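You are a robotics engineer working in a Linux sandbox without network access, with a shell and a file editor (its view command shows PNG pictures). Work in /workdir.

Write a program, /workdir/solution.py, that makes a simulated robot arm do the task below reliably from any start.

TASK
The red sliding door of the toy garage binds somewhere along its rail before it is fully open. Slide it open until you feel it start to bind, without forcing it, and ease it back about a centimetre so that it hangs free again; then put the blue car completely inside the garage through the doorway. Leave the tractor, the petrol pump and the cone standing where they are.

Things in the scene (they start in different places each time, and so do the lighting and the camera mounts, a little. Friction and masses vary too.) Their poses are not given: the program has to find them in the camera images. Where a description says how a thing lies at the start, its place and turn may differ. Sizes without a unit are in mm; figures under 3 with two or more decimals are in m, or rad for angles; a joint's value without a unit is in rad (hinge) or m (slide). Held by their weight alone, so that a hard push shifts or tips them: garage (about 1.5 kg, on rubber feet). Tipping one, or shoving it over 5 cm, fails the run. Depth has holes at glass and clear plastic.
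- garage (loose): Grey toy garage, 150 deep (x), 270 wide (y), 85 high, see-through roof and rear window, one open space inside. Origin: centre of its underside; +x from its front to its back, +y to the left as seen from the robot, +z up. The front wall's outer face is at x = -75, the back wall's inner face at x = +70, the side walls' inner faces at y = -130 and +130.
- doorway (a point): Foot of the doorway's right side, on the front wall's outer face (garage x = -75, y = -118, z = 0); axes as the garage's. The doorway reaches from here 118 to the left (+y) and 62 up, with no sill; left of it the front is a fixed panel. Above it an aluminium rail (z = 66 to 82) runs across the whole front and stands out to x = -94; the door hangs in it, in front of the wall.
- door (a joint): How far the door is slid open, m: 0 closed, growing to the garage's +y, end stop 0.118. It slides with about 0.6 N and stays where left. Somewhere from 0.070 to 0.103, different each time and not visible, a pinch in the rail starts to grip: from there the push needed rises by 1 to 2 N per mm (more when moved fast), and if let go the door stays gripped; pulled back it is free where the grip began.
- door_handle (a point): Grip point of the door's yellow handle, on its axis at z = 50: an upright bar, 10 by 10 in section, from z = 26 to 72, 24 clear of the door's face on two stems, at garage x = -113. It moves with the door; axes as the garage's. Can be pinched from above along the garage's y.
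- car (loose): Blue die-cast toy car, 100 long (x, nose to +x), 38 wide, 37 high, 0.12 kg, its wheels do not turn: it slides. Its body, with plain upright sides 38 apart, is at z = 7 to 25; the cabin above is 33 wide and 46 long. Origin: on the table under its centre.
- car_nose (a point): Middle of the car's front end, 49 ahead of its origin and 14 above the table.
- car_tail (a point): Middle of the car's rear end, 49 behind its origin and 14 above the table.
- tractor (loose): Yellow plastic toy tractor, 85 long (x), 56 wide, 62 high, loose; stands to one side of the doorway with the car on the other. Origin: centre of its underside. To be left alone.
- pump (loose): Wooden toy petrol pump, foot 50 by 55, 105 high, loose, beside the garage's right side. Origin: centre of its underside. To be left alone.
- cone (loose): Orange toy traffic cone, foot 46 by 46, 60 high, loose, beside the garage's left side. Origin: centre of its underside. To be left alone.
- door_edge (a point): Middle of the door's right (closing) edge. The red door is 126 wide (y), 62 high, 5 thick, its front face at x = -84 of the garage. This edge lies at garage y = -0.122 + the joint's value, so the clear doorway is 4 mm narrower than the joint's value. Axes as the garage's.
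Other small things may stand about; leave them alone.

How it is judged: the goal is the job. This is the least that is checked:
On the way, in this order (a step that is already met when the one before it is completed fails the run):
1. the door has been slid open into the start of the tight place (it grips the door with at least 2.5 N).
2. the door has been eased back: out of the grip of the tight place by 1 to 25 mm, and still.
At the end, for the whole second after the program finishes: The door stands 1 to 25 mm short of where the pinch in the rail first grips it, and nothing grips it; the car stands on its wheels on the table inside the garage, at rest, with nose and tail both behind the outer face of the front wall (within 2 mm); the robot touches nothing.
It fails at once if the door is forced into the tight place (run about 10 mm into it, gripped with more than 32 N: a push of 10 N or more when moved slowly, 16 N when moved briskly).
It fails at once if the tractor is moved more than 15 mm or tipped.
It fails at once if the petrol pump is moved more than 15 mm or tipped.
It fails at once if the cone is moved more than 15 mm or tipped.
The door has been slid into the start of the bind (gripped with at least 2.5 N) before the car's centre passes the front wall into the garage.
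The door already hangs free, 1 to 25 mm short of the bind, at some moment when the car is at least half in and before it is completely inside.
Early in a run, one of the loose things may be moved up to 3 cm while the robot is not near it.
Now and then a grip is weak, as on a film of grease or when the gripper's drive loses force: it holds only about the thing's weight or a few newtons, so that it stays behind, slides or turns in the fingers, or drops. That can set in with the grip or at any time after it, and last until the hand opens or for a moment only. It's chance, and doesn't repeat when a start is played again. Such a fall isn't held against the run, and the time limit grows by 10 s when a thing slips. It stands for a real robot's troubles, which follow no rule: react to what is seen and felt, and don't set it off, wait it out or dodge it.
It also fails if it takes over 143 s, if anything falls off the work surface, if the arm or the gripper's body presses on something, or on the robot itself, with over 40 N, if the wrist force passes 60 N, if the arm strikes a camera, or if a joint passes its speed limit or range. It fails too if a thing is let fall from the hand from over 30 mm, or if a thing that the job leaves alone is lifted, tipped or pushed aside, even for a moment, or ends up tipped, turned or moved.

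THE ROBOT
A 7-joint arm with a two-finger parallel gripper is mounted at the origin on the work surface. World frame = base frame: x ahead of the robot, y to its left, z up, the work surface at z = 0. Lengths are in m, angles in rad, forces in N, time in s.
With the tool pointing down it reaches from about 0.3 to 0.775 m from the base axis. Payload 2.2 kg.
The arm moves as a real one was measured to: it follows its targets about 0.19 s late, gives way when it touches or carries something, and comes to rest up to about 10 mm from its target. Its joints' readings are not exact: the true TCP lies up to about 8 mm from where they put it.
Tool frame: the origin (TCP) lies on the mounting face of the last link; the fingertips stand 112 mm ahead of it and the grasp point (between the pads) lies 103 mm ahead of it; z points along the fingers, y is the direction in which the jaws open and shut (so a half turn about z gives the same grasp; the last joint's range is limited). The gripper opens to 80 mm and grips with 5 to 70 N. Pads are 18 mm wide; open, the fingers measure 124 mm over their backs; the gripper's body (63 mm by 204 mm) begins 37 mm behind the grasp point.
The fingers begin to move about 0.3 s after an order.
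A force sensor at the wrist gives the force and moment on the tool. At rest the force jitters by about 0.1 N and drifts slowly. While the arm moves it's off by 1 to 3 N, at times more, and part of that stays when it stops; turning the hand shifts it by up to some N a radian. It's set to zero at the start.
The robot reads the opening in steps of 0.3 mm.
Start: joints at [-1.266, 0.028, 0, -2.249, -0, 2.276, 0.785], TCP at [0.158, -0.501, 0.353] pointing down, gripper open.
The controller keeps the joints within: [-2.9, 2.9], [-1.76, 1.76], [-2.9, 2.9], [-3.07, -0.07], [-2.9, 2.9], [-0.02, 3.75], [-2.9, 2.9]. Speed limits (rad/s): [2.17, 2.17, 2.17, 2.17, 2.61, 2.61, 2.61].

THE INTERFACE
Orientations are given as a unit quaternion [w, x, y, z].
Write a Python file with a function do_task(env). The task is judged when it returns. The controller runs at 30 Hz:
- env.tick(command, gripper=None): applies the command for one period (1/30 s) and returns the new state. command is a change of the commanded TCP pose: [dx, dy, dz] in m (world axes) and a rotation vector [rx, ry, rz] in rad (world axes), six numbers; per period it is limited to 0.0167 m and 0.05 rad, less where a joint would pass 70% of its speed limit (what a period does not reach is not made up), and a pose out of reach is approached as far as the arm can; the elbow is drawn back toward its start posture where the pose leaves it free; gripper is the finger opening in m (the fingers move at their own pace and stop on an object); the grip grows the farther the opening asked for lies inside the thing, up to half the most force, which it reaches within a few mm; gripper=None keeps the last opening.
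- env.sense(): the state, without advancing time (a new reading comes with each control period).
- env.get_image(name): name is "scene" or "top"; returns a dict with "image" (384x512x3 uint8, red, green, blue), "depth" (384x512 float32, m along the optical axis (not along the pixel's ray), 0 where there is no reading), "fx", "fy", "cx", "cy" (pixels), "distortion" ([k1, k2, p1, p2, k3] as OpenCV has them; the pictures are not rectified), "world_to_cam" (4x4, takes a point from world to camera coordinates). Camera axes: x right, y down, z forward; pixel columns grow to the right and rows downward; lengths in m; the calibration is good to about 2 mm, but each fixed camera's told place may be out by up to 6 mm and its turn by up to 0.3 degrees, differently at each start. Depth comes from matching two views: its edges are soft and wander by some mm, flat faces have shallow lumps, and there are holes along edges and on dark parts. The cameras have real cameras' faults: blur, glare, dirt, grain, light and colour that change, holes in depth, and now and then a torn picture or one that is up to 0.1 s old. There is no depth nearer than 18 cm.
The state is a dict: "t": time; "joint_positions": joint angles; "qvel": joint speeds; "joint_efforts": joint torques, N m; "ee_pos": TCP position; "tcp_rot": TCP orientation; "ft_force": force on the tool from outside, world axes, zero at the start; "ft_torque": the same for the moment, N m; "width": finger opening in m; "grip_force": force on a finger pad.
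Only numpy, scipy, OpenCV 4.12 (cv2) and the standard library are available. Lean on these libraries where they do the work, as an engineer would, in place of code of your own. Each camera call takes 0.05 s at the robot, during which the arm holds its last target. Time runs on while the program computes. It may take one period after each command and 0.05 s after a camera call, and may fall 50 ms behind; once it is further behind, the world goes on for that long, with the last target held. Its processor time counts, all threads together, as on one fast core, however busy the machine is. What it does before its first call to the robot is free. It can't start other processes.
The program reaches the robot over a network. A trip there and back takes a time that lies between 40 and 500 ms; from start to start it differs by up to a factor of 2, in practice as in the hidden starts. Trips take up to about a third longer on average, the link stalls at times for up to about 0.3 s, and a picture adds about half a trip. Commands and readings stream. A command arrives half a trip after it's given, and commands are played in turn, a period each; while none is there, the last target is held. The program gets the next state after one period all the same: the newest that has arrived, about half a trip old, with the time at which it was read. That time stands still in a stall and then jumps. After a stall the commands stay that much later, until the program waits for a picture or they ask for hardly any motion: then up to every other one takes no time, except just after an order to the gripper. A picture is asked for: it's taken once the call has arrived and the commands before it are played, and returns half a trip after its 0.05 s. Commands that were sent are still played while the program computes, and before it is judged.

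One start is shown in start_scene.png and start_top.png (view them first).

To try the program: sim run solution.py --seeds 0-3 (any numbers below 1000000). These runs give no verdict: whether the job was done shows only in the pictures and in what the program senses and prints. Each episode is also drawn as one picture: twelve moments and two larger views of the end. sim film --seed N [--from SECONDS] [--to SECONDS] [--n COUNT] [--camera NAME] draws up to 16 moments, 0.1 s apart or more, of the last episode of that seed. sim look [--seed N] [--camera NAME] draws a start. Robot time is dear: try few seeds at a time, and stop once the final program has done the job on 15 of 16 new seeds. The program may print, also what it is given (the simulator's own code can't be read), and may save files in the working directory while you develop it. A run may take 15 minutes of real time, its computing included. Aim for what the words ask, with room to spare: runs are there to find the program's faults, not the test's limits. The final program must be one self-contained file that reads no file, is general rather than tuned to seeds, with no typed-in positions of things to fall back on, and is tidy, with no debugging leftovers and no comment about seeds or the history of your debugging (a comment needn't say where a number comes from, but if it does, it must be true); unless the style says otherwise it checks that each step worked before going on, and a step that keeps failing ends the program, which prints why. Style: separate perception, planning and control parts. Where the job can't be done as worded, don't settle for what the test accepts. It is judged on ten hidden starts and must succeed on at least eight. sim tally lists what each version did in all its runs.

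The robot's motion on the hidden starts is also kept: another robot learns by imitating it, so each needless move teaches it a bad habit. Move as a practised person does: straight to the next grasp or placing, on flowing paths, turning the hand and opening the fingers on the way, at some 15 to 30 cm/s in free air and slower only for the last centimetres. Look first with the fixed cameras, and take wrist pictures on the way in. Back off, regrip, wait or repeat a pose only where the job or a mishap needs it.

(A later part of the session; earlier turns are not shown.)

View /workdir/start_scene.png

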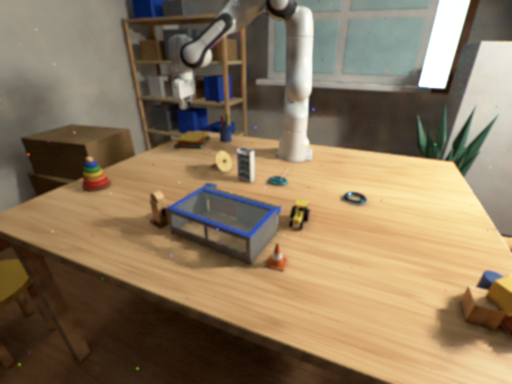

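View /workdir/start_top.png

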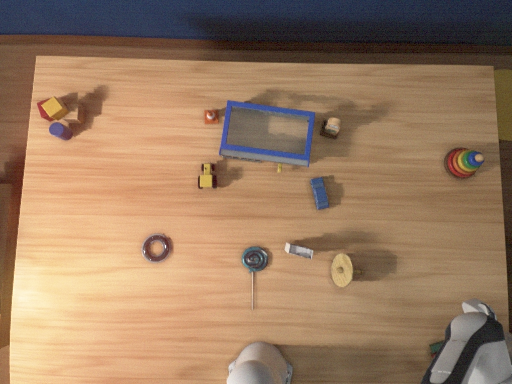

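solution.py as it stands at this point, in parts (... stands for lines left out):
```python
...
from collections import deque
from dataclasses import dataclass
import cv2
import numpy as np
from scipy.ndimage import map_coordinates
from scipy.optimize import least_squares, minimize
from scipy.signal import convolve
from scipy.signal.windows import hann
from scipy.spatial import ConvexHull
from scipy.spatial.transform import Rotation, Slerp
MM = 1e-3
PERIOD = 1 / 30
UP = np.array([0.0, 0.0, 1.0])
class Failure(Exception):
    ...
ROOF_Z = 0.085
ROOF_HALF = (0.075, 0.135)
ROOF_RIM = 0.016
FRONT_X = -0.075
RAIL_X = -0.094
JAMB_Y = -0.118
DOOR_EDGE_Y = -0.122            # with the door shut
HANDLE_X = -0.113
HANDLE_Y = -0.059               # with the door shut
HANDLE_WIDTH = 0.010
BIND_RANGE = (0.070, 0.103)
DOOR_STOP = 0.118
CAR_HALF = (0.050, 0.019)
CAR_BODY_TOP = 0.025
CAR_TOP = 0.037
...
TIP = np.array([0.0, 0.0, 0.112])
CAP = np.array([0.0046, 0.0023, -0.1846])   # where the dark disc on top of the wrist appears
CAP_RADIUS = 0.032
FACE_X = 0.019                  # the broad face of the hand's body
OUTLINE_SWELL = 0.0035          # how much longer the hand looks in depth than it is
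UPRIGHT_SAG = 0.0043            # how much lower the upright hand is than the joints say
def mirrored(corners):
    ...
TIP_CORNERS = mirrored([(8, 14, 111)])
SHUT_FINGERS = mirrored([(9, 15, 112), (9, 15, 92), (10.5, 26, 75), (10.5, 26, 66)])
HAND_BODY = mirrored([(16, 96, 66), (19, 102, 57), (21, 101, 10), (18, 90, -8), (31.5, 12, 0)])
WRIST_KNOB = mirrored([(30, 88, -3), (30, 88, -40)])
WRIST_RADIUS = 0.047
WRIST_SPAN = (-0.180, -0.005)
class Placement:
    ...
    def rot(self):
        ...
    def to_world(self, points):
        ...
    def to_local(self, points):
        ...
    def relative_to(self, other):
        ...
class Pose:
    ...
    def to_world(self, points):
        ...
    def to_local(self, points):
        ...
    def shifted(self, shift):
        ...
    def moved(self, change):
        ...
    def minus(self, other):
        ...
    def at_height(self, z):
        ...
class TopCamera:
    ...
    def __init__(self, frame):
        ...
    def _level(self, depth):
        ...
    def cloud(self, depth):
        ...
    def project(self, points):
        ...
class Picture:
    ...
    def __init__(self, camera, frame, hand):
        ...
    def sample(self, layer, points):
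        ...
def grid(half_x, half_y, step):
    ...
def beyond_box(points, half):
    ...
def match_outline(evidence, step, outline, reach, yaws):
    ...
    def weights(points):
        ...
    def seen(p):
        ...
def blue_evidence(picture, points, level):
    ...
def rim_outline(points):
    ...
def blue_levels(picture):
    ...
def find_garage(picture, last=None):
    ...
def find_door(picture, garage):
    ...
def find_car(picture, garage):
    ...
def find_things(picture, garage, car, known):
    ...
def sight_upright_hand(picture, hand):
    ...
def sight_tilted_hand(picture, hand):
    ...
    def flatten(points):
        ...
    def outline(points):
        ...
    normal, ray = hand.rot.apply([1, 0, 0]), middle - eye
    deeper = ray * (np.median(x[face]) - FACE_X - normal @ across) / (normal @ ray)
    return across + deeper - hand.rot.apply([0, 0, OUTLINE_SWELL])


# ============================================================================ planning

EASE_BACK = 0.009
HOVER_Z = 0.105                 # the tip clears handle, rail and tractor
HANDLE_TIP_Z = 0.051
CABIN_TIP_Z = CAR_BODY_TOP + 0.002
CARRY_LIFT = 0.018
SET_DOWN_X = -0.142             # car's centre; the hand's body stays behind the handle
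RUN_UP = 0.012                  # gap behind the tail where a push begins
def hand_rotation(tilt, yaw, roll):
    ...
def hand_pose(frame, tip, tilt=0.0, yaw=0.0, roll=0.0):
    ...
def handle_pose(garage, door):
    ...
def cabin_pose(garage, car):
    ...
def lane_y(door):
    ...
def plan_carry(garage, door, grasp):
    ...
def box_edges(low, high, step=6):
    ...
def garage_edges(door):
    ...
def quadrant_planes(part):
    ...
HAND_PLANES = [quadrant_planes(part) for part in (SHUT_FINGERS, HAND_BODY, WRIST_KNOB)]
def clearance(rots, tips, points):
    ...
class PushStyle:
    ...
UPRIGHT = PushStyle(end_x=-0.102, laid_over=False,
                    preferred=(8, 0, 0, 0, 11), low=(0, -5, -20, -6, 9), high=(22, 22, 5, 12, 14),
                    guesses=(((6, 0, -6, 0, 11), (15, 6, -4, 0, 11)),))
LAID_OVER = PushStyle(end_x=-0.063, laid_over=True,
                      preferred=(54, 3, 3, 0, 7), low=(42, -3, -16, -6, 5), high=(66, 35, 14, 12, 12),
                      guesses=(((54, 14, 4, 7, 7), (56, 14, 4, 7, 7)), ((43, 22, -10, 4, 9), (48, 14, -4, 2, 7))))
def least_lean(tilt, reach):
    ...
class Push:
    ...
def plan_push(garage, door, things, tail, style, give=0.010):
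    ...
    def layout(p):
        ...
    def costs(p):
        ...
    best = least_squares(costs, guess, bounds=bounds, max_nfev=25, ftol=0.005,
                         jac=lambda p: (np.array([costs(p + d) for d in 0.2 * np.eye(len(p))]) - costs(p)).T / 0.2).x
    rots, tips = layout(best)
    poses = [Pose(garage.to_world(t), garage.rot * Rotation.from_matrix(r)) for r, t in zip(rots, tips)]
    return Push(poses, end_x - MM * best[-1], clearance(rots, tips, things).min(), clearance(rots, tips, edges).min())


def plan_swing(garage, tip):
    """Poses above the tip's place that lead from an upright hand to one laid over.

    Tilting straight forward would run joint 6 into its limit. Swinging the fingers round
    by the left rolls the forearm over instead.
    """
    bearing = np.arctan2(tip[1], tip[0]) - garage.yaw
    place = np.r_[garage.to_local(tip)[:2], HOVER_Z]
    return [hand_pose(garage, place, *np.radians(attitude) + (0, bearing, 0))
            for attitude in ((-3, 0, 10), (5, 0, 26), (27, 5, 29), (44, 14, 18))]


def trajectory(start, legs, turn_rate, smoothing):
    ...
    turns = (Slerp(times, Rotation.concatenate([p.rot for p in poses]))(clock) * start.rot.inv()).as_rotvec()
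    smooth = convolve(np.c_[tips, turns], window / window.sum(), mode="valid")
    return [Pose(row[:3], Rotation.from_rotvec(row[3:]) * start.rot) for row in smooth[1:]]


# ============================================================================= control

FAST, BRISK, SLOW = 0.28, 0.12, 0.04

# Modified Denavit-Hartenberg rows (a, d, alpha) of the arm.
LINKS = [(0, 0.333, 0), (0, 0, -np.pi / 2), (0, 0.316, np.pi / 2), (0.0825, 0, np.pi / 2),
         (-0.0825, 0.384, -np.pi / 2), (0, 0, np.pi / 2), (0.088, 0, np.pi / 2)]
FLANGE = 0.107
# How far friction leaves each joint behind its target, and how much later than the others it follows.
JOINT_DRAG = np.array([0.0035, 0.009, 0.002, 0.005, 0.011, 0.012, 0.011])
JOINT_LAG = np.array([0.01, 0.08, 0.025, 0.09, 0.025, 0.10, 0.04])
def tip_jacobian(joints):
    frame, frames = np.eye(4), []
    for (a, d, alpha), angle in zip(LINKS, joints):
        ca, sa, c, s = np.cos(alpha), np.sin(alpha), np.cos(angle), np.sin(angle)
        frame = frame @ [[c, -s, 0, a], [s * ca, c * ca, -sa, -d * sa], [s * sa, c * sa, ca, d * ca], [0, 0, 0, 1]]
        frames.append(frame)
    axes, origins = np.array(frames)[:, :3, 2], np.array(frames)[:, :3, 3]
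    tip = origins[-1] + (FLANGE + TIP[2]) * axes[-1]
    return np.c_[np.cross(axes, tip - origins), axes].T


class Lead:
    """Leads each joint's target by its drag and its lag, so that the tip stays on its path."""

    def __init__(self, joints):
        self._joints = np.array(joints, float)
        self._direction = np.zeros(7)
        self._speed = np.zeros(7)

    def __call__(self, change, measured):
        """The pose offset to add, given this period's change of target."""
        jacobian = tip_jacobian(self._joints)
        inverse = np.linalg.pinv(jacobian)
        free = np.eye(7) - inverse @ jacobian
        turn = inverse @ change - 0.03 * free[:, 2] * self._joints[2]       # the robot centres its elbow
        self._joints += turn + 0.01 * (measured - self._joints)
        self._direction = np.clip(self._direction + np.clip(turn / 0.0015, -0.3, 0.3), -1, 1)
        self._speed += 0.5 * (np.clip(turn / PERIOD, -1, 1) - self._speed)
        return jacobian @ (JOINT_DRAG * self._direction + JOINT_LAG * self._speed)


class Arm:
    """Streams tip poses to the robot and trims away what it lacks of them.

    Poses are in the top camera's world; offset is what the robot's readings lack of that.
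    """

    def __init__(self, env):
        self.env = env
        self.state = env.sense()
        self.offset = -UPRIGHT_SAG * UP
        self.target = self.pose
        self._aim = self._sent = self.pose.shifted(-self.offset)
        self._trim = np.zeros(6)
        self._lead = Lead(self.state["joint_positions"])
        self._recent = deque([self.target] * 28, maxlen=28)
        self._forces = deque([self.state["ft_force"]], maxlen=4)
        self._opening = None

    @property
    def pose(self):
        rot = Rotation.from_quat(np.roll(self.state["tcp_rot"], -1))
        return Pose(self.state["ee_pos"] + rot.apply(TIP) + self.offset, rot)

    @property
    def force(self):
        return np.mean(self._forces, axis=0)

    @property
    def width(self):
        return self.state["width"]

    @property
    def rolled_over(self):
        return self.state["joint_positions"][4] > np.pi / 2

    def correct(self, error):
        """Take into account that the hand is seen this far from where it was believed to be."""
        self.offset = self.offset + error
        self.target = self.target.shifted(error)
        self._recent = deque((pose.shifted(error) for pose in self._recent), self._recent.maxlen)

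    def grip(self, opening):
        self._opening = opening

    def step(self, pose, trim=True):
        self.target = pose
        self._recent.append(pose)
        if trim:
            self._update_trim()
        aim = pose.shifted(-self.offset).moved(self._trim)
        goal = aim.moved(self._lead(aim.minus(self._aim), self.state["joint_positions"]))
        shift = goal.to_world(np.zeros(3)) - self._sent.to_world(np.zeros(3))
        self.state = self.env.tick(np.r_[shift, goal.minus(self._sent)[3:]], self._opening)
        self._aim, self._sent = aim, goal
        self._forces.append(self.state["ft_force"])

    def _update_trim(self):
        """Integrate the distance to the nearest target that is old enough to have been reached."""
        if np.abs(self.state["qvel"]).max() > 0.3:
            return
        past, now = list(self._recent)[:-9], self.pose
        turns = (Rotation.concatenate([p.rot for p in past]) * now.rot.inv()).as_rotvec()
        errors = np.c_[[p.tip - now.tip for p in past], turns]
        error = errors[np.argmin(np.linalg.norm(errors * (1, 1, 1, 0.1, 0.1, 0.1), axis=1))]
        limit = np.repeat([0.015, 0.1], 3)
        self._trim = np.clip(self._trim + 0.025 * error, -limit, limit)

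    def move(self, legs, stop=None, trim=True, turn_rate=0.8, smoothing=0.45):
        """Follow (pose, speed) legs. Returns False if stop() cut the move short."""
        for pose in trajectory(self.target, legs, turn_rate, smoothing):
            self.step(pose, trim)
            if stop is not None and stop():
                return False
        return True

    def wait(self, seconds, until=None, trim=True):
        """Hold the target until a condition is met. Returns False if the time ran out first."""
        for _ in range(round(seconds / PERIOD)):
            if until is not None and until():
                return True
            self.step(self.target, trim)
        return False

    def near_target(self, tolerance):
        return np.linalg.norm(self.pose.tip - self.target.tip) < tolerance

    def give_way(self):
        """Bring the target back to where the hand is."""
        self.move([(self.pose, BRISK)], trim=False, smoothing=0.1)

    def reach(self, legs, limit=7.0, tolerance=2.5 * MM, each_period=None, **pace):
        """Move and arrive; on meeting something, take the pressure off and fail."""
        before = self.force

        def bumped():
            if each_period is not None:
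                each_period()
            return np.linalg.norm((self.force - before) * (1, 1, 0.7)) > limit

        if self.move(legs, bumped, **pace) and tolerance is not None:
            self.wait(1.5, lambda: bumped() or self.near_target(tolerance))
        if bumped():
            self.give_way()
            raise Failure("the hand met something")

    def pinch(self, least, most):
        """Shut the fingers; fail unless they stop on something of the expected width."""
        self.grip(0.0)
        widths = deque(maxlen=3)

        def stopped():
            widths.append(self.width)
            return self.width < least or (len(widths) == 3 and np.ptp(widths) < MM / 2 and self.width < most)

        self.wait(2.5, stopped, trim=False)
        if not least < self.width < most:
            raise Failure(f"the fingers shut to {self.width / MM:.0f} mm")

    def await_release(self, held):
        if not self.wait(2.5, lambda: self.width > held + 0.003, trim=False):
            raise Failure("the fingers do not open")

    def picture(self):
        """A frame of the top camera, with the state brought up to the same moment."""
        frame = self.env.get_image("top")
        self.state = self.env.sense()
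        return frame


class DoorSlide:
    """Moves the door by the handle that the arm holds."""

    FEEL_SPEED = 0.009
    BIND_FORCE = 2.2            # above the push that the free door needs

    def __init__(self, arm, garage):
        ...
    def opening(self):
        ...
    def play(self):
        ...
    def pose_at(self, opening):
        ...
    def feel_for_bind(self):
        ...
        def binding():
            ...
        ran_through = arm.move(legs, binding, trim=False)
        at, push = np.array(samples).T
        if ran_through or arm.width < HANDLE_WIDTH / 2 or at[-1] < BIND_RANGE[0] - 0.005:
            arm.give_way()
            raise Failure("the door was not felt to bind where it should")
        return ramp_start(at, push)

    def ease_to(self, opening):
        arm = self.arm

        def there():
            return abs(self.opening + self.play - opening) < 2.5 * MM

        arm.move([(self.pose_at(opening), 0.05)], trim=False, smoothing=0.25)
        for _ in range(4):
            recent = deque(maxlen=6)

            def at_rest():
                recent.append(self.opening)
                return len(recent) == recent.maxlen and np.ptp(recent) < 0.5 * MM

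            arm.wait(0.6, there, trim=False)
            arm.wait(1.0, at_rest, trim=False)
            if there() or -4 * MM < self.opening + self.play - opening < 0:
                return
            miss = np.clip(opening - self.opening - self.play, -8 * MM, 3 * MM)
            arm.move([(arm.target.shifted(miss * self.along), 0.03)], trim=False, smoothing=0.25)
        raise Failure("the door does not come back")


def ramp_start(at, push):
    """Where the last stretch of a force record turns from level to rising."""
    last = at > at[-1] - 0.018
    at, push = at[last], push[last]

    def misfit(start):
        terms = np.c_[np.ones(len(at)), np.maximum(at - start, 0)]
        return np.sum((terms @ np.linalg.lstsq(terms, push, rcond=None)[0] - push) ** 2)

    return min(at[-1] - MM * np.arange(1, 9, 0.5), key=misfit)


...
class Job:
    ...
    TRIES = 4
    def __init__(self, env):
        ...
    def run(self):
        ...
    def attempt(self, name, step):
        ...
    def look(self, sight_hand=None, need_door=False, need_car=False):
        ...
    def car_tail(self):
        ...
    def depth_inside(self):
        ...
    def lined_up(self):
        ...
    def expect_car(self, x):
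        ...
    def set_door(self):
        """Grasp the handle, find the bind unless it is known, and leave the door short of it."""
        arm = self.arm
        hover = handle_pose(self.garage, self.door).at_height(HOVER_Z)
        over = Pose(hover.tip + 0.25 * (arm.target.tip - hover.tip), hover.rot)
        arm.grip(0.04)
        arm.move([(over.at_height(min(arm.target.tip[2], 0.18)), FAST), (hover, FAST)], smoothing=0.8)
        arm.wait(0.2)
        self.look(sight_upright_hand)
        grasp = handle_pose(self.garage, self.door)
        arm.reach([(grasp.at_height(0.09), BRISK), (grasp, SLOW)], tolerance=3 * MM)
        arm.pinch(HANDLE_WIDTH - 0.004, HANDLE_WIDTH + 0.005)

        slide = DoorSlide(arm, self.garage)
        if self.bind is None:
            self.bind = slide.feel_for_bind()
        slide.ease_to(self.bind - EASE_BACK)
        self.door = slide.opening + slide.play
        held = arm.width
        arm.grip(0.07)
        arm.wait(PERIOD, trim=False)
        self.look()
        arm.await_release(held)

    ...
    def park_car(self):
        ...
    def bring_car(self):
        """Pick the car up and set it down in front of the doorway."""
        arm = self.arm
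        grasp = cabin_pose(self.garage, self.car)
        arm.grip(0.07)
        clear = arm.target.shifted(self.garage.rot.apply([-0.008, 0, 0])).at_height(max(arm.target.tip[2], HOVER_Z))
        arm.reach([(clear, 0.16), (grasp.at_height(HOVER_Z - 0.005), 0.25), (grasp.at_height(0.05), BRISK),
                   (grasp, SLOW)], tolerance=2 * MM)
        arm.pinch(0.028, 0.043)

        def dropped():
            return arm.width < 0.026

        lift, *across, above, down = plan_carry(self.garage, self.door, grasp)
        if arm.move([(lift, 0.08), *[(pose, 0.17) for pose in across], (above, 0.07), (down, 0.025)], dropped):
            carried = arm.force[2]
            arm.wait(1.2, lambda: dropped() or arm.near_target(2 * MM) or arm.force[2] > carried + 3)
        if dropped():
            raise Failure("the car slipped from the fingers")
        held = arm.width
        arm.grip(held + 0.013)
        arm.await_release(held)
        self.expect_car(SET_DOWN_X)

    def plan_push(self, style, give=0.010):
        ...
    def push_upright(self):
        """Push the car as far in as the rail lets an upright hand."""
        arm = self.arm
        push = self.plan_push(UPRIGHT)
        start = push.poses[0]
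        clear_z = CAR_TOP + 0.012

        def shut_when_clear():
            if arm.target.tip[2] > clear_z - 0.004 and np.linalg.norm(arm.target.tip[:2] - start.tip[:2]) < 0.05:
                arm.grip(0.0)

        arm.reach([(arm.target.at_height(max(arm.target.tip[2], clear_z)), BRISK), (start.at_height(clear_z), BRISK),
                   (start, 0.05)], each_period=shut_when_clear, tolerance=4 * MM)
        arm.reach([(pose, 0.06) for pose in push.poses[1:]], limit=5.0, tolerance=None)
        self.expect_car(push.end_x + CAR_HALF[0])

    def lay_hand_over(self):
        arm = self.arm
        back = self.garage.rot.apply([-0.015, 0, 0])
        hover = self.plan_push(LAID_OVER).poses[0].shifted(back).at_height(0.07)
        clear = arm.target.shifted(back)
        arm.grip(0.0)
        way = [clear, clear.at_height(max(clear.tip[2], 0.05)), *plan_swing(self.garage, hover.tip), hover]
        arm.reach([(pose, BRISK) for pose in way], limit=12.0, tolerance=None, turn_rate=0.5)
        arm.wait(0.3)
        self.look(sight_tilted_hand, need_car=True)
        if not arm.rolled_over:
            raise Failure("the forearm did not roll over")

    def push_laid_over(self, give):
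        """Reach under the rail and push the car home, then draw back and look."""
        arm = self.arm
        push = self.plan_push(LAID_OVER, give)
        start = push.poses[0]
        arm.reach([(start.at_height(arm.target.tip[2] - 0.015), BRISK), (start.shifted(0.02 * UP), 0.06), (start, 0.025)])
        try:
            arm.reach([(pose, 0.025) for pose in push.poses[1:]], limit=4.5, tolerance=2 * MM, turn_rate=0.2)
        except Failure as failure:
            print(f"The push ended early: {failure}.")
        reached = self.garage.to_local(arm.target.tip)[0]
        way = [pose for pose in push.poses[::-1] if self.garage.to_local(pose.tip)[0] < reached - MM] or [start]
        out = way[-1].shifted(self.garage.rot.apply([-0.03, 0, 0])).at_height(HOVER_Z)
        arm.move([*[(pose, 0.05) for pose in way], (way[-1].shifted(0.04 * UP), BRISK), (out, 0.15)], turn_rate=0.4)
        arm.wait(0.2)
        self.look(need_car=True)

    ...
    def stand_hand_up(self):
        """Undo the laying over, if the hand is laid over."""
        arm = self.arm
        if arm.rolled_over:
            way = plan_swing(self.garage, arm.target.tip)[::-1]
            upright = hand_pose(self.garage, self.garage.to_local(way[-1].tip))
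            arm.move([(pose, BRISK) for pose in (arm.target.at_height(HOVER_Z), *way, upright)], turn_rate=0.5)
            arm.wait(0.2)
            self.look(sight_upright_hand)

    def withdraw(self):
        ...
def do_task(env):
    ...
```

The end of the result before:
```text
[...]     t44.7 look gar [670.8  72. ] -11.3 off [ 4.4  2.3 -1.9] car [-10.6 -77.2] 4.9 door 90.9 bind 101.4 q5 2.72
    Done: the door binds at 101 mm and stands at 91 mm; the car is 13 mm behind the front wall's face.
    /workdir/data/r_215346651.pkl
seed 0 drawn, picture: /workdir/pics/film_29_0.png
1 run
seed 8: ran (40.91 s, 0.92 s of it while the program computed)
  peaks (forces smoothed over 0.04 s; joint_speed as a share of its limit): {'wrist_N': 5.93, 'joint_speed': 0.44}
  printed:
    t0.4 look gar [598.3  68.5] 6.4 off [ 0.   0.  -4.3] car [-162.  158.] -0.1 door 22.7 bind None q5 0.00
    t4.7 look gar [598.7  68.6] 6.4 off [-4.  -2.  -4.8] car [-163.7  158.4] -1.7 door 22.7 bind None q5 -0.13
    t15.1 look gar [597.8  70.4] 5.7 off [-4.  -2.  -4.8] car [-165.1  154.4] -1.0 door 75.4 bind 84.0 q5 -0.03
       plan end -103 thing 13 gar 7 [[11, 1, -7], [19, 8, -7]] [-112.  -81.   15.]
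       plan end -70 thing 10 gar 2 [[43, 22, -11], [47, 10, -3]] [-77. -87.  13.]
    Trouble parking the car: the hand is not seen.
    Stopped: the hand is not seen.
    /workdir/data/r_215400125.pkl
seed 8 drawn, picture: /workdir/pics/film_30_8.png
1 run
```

```bash
cd /workdir; python3 pl.py data/r_215346651.pkl 3 22 v.png;python3 pl.py data/r_215346651.pkl 19 50 v2.png; cat > lastpic.py <<'E'
import pickle,sys
from solution import *
L=pickle.load(open(sys.argv[1],'rb'));R=[]
for k in sys.argv[2:]:
    fr,s,off,_=L['pics'][int(k)];cam=TopCamera(L['pics'][0][0])
    rot=Rotation.from_quat(np.roll(s['tcp_rot'],-1));h=Pose(s['ee_pos']+rot.apply(TIP)+off,rot);p=Picture(cam,fr,h)
    u,v=cam.project(h.tip).astype(int);z=p.height
    c=cv2.applyColorMap(np.clip(np.nan_to_num(z)*255/.25,0,255).astype('u1'),cv2.COLORMAP_TURBO);c[np.isnan(z)]=0
    R.append(np.vstack([cv2.resize(a[max(v-70,0):v+50,u-80:u+60],(630,540),interpolation=cv2.INTER_CUBIC) for a in(fr['image'][...,::-1],c)]));print(s['joint_positions'].round(2))
cv2.imwrite('v3.png',np.hstack(R))
E
python3 lastpic.py data/r_215400125.pkl 3 -1
```

View /workdir/v.png

View /workdir/v2.png

View /workdir/v3.png

```text
[ 0.03  0.26 -0.08 -2.52  2.53  2.7  -2.3 ]
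[ 0.09  0.16 -0.13 -2.53  2.49  2.77 -2.23]
```

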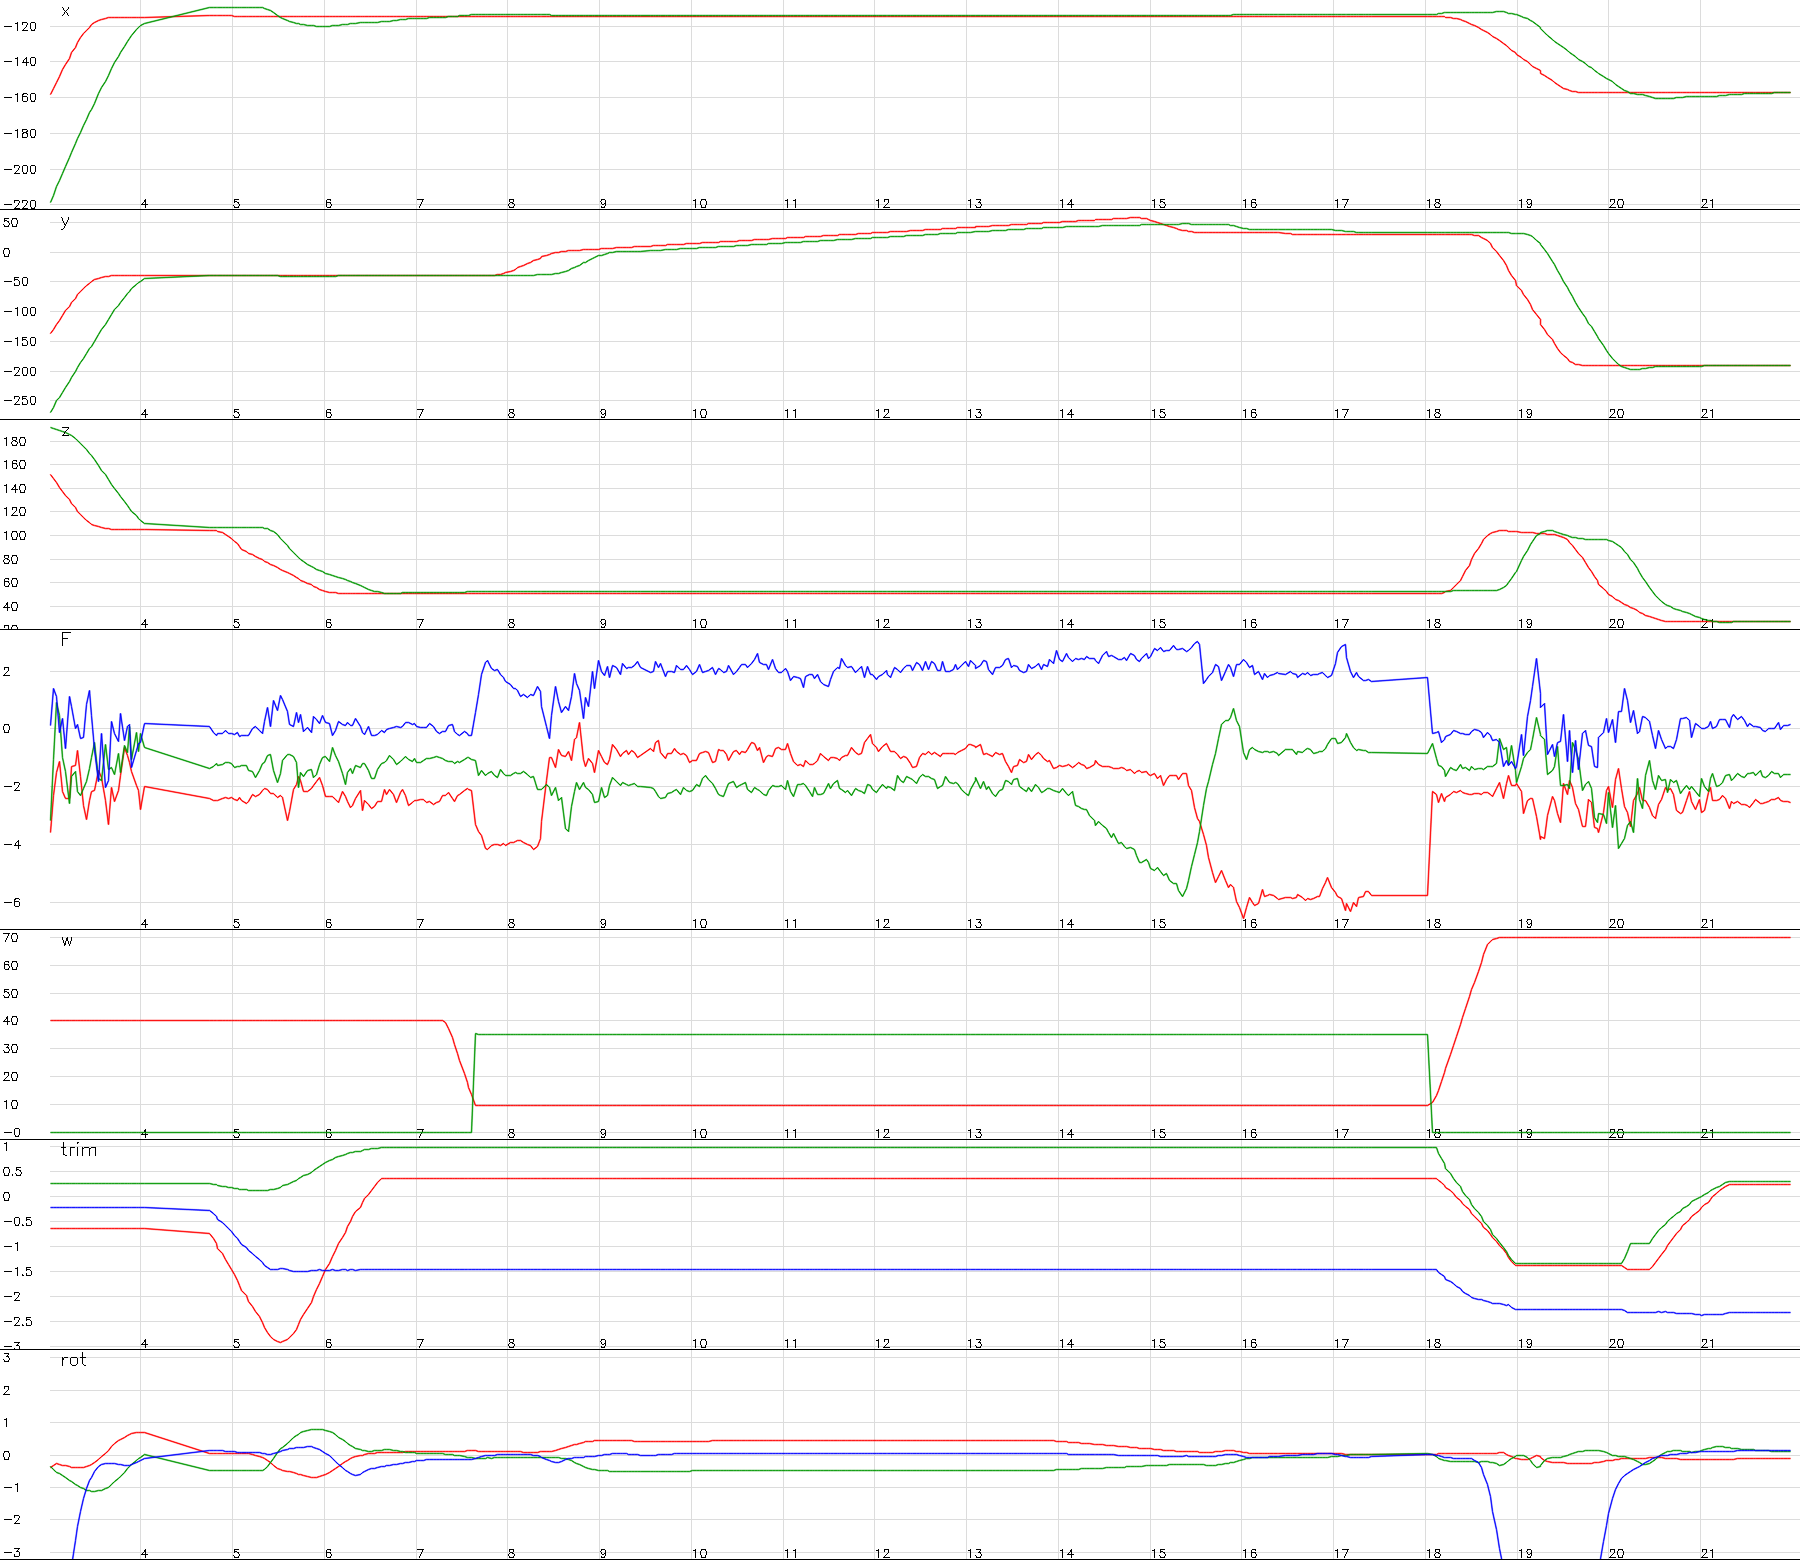

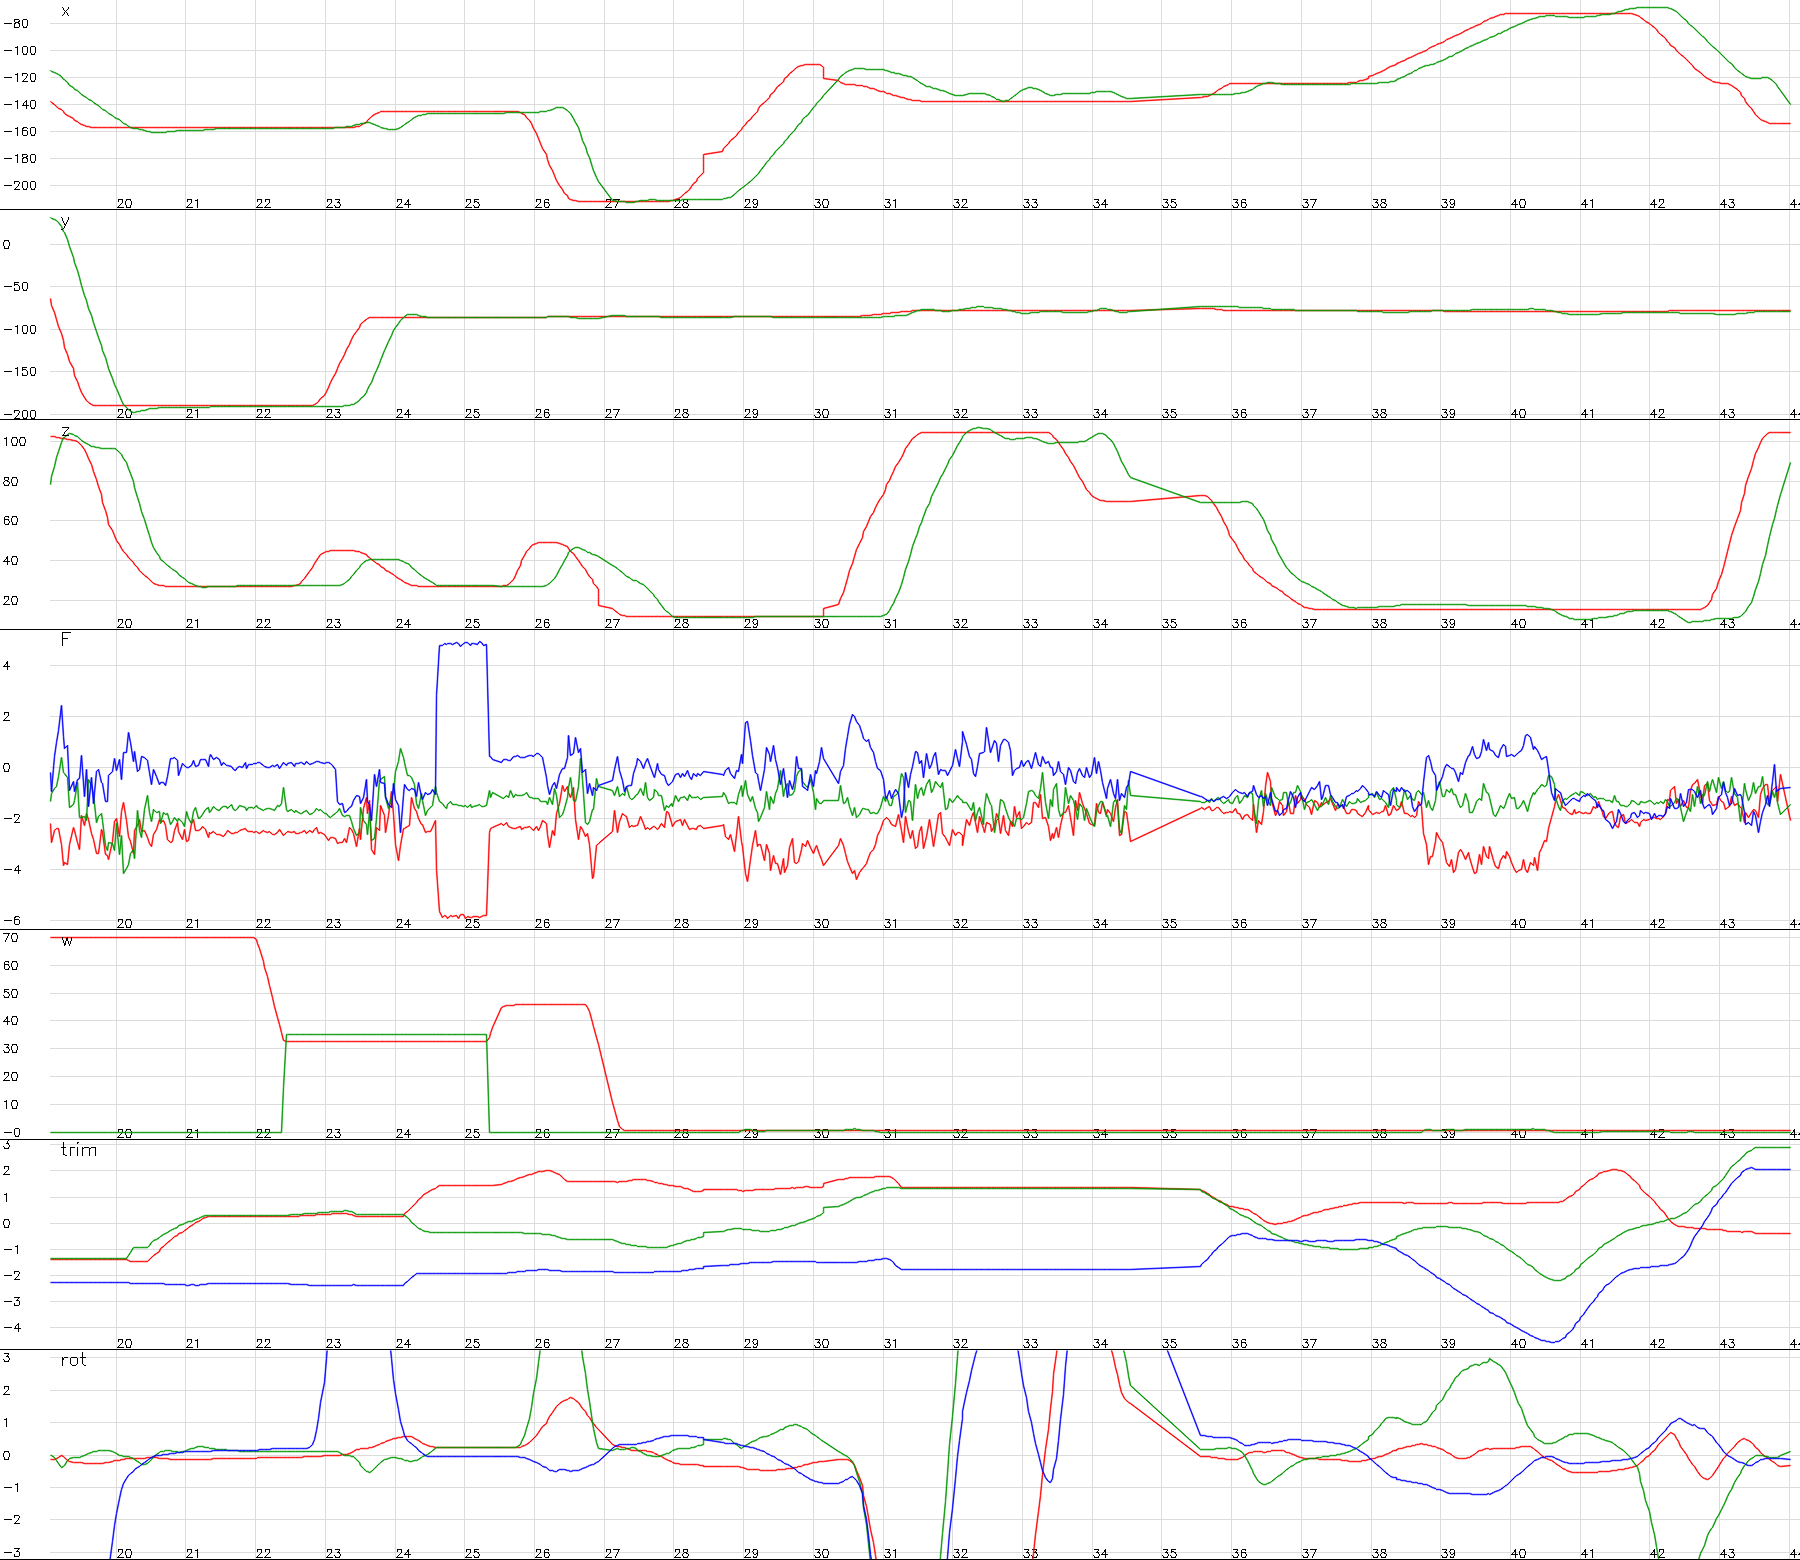

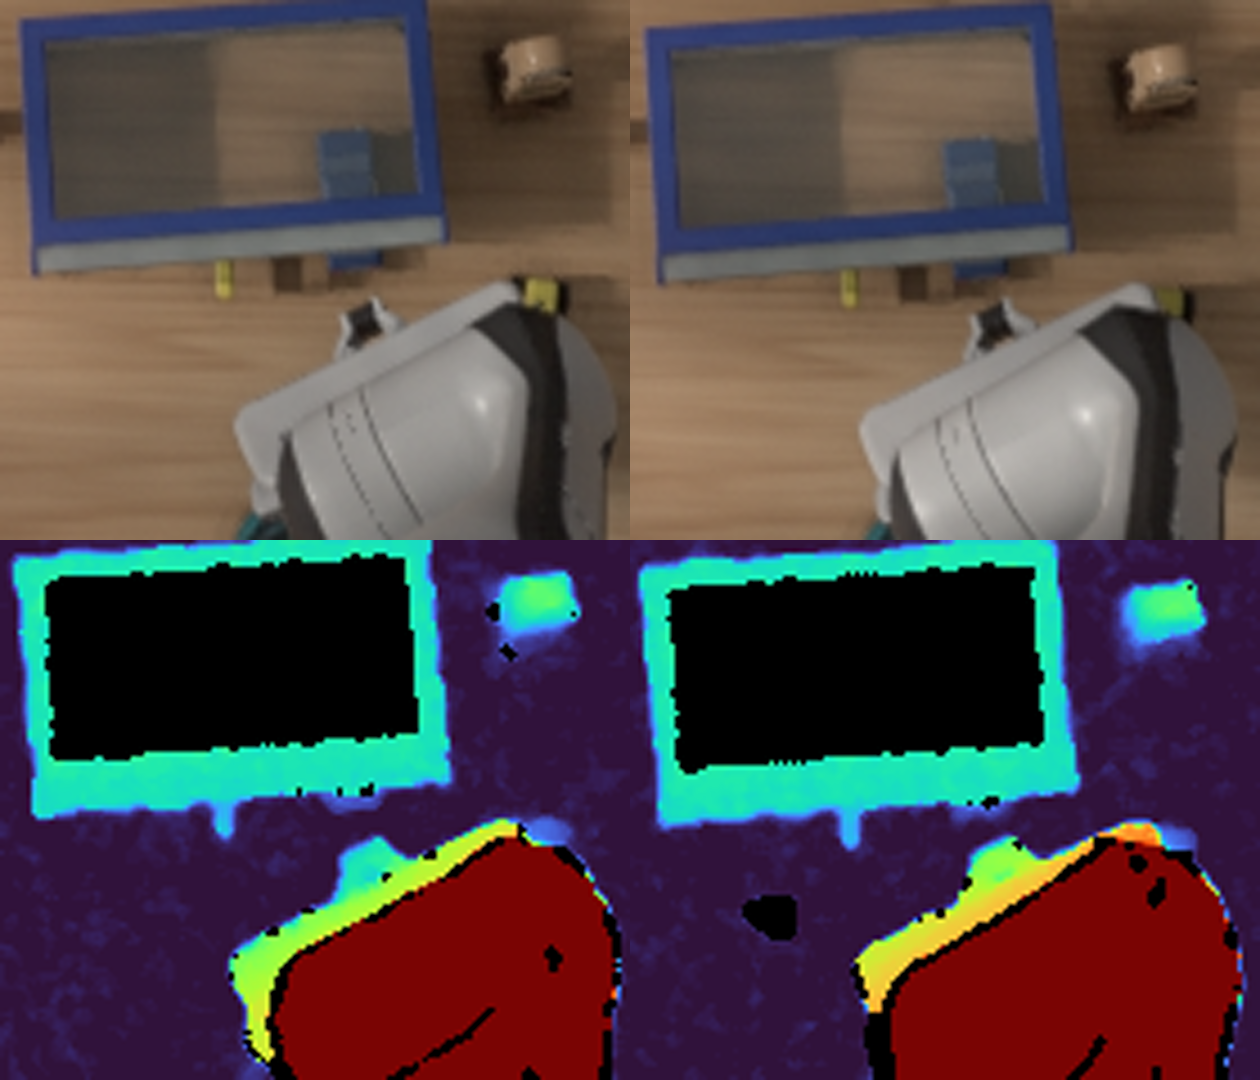

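```bash
cd /workdir; python3 - <<'E'
s=open('solution.py').read()
s=s.replace('''def plan_swing(garage, tip):
    """Poses above the tip's place that lead from an upright hand to one laid over.
''','''def plan_swing(garage, tip):
    """Poses above the tip's place that lead from an upright hand to one laid over, in the camera's view.
''')
s=s.replace('''    place = np.r_[garage.to_local(tip)[:2], HOVER_Z]
    return [hand_pose(garage, place, *np.radians(attitude) + (0, bearing, 0))
            for attitude in ((-3, 0, 10), (5, 0, 26), (27, 5, 29), (44, 14, 18))]
''','''    x, y, _ = garage.to_local(tip)
    steps = (((-3, 0, 10), HOVER_Z), ((5, 0, 26), HOVER_Z), ((27, 5, 29), HOVER_Z), ((44, 14, 17), HOVER_Z),
             ((54, 19, 2), 0.07))
    return [hand_pose(garage, [x, y, z], *np.radians(attitude) + (0, bearing, 0)) for attitude, z in steps]
''')
s=s.replace('''        hover = self.plan_push(LAID_OVER).poses[0].shifted(back).at_height(0.07)
''','''        behind_tail = self.garage.to_world(self.car_tail() - (0.035, 0, 0))
''').replace("*plan_swing(self.garage, hover.tip), hover]","*plan_swing(self.garage, behind_tail)]")
s=s.replace("way = plan_swing(self.garage, arm.target.tip)[::-1]","way = plan_swing(self.garage, arm.target.tip)[-2::-1]")
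s=s.replace('''        if np.abs(self.state["qvel"]).max() > 0.3:
            return
''','''        pushing = self.width < 2 * MM and self.state["grip_force"] > 0.1
        if pushing or np.abs(self.state["qvel"]).max() > 0.3:
            return
''')
s=s.replace('''    def give_way(self):''','''    def come_to_rest(self, stop=lambda: False):
        """Hold the target until the readings, which come late, show the hand at rest."""
        self.wait(0.3, stop, trim=False)
        recent = deque(maxlen=5)

        def at_rest():
            recent.append((self.state["t"], *self.pose.tip))
            elapsed, *moved = np.ptp(recent, axis=0)
            return stop() or (elapsed > 3 * PERIOD and max(moved) < 0.7 * MM)

        self.wait(1.2, at_rest, trim=False)

    def give_way(self):''')
a=s.index("    def ease_to(");b=s.index("def ramp_start")
s=s[:a]+'''    def ease_to(self, opening):
        arm = self.arm
        goal = self.pose_at(opening - self.BACKLASH)
        for _ in range(4):
            arm.move([(goal, 0.05)], trim=False, smoothing=0.25)
            arm.wait(0.2, trim=False)
            arm.come_to_rest()
            miss = opening - self.opening - self.play
            if -2.5 * MM < miss < 4 * MM:
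                return
            goal = goal.shifted(np.clip(miss, -8 * MM, 4 * MM) * self.along)
        raise Failure("the door does not come back")


'''+s[b:]
s=s.replace('''the free door needs
''','''the free door needs
    BACKLASH = 0.003            # the arm stops this much short when it turns back
''')
a=s.index("    def reach(");b=s.index("    def pinch")
s=s[:a]+'''    def bump_guard(self, limit):
        """A condition that holds while the force differs from the present one by more than limit."""
        before = self.force
        return lambda: np.linalg.norm((self.force - before) * (1, 1, 0.7)) > limit

    def reach(self, legs, limit=7.0, tolerance=None, each_period=lambda: None, **pace):
        """Move, and arrive if a tolerance is given; on meeting something, take the pressure off and fail."""
        bumped = self.bump_guard(limit)
        if self.move(legs, lambda: each_period() or bumped(), **pace) and tolerance is not None:
            self.wait(1.5, lambda: bumped() or self.near_target(tolerance))
        if bumped():
            self.give_way()
            raise Failure("the hand met something")

    def shove(self, poses, along):
        """Push slowly through the poses and on to the last one, or until something firm is met."""
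        bumped = self.bump_guard(4.5)
        if self.move([(pose, 0.028) for pose in poses], bumped, turn_rate=0.2):
            self.come_to_rest(bumped)
            short = min((poses[-1].tip - self.pose.tip) @ along, 6 * MM)
            if short > 2 * MM and not bumped():
                self.move([(self.target.shifted(short * along), 0.015)], bumped, trim=False, smoothing=0.2)
                self.wait(0.2, bumped, trim=False)
        if bumped():
            self.give_way()

'''+s[b:]
s=s.replace("(grasp, SLOW)], tolerance=3 * MM)","(grasp, SLOW)])").replace("(grasp, SLOW)], tolerance=2 * MM)","(grasp, SLOW)])")
s=s.replace(", tolerance=None)",")").replace("tolerance=None, turn_rate","turn_rate")
s=s.replace('''        self.wait(2.5, stopped, trim=False)
''','''        self.wait(0.5)
        self.wait(2.0, stopped, trim=False)
''')
a=s.index("        arm.reach([(start.at_height(arm.target.tip[2] - 0.015)");b=s.index("        arm.wait(0.2)\n        self.look(need_car=True)")
s=s[:a]+'''        arm.reach([(start.at_height(0.055), BRISK), (start.shifted(0.015 * UP), 0.05), (start, 0.025)],
                  tolerance=2.5 * MM, turn_rate=0.4)
        inward = self.garage.rot.apply([1, 0, 0])
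        arm.shove(push.poses[1:], inward)
        arm.move([(pose, speed) for pose, speed in plan_retreat(push, arm.target, inward)], turn_rate=0.35)
'''+s[b:]
s=s.replace("arm.move([(pose, speed) for pose, speed in plan_retreat(push, arm.target, inward)], turn_rate","arm.move(plan_retreat(push, arm.target, inward), turn_rate")
s=s.replace('''def plan_swing(''','''def plan_retreat(push, reached, inward):
    """Legs back along a push, rising gently, then up and out of the camera's way."""
    backed = [(reached.tip - pose.tip) @ inward for pose in push.poses]
    way = [pose.shifted(0.15 * gone * UP) for pose, gone in zip(push.poses, backed) if gone > 3 * MM][::-1] or [reached]
    return [*[(pose, 0.05) for pose in way], (way[-1].shifted(0.04 * UP), BRISK),
            (way[-1].shifted(-0.025 * inward).at_height(HOVER_Z), BRISK)]


def plan_swing(''')
s=s.replace("FAST, BRISK, SLOW = 0.28, 0.12, 0.04\n\n","").replace("EASE_BACK = 0.009","FAST, BRISK, SLOW = 0.28, 0.12, 0.04\nEASE_BACK = 0.009")
open('solution.py','w').write(s)
E
sed -i 's/^    if f.endswith(.7991.*//' fit4.py; python3 fit4.py data/r_215346651.pkl data/r_215400125.pkl
```

```text
(np.float64(0.0020453779865706326), 16)
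(np.float64(0.0018584418008448557), 15)
[0.0041 0.0163 0.0035 0.0077 0.0151 0.0152 0.0135] [0.02  0.096 0.028 0.135 0.067 0.138 0.094] [ 0.0019  0.     -0.0007] 0.0012854944884742945
[0.0053 0.0134 0.0047 0.0112 0.0208 0.0159 0.0258] [0.05  0.12  0.06  0.104 0.125 0.146 0.086] [-0.0016  0.0024 -0.0004] 0.0009778378192774949
[0.004  0.0147 0.0033 0.0092 0.0151 0.0148 0.0161] [0.05  0.112 0.06  0.125 0.084 0.152 0.095] [0.0002 0.0009 0.    ] 0.0012422900642237275
```

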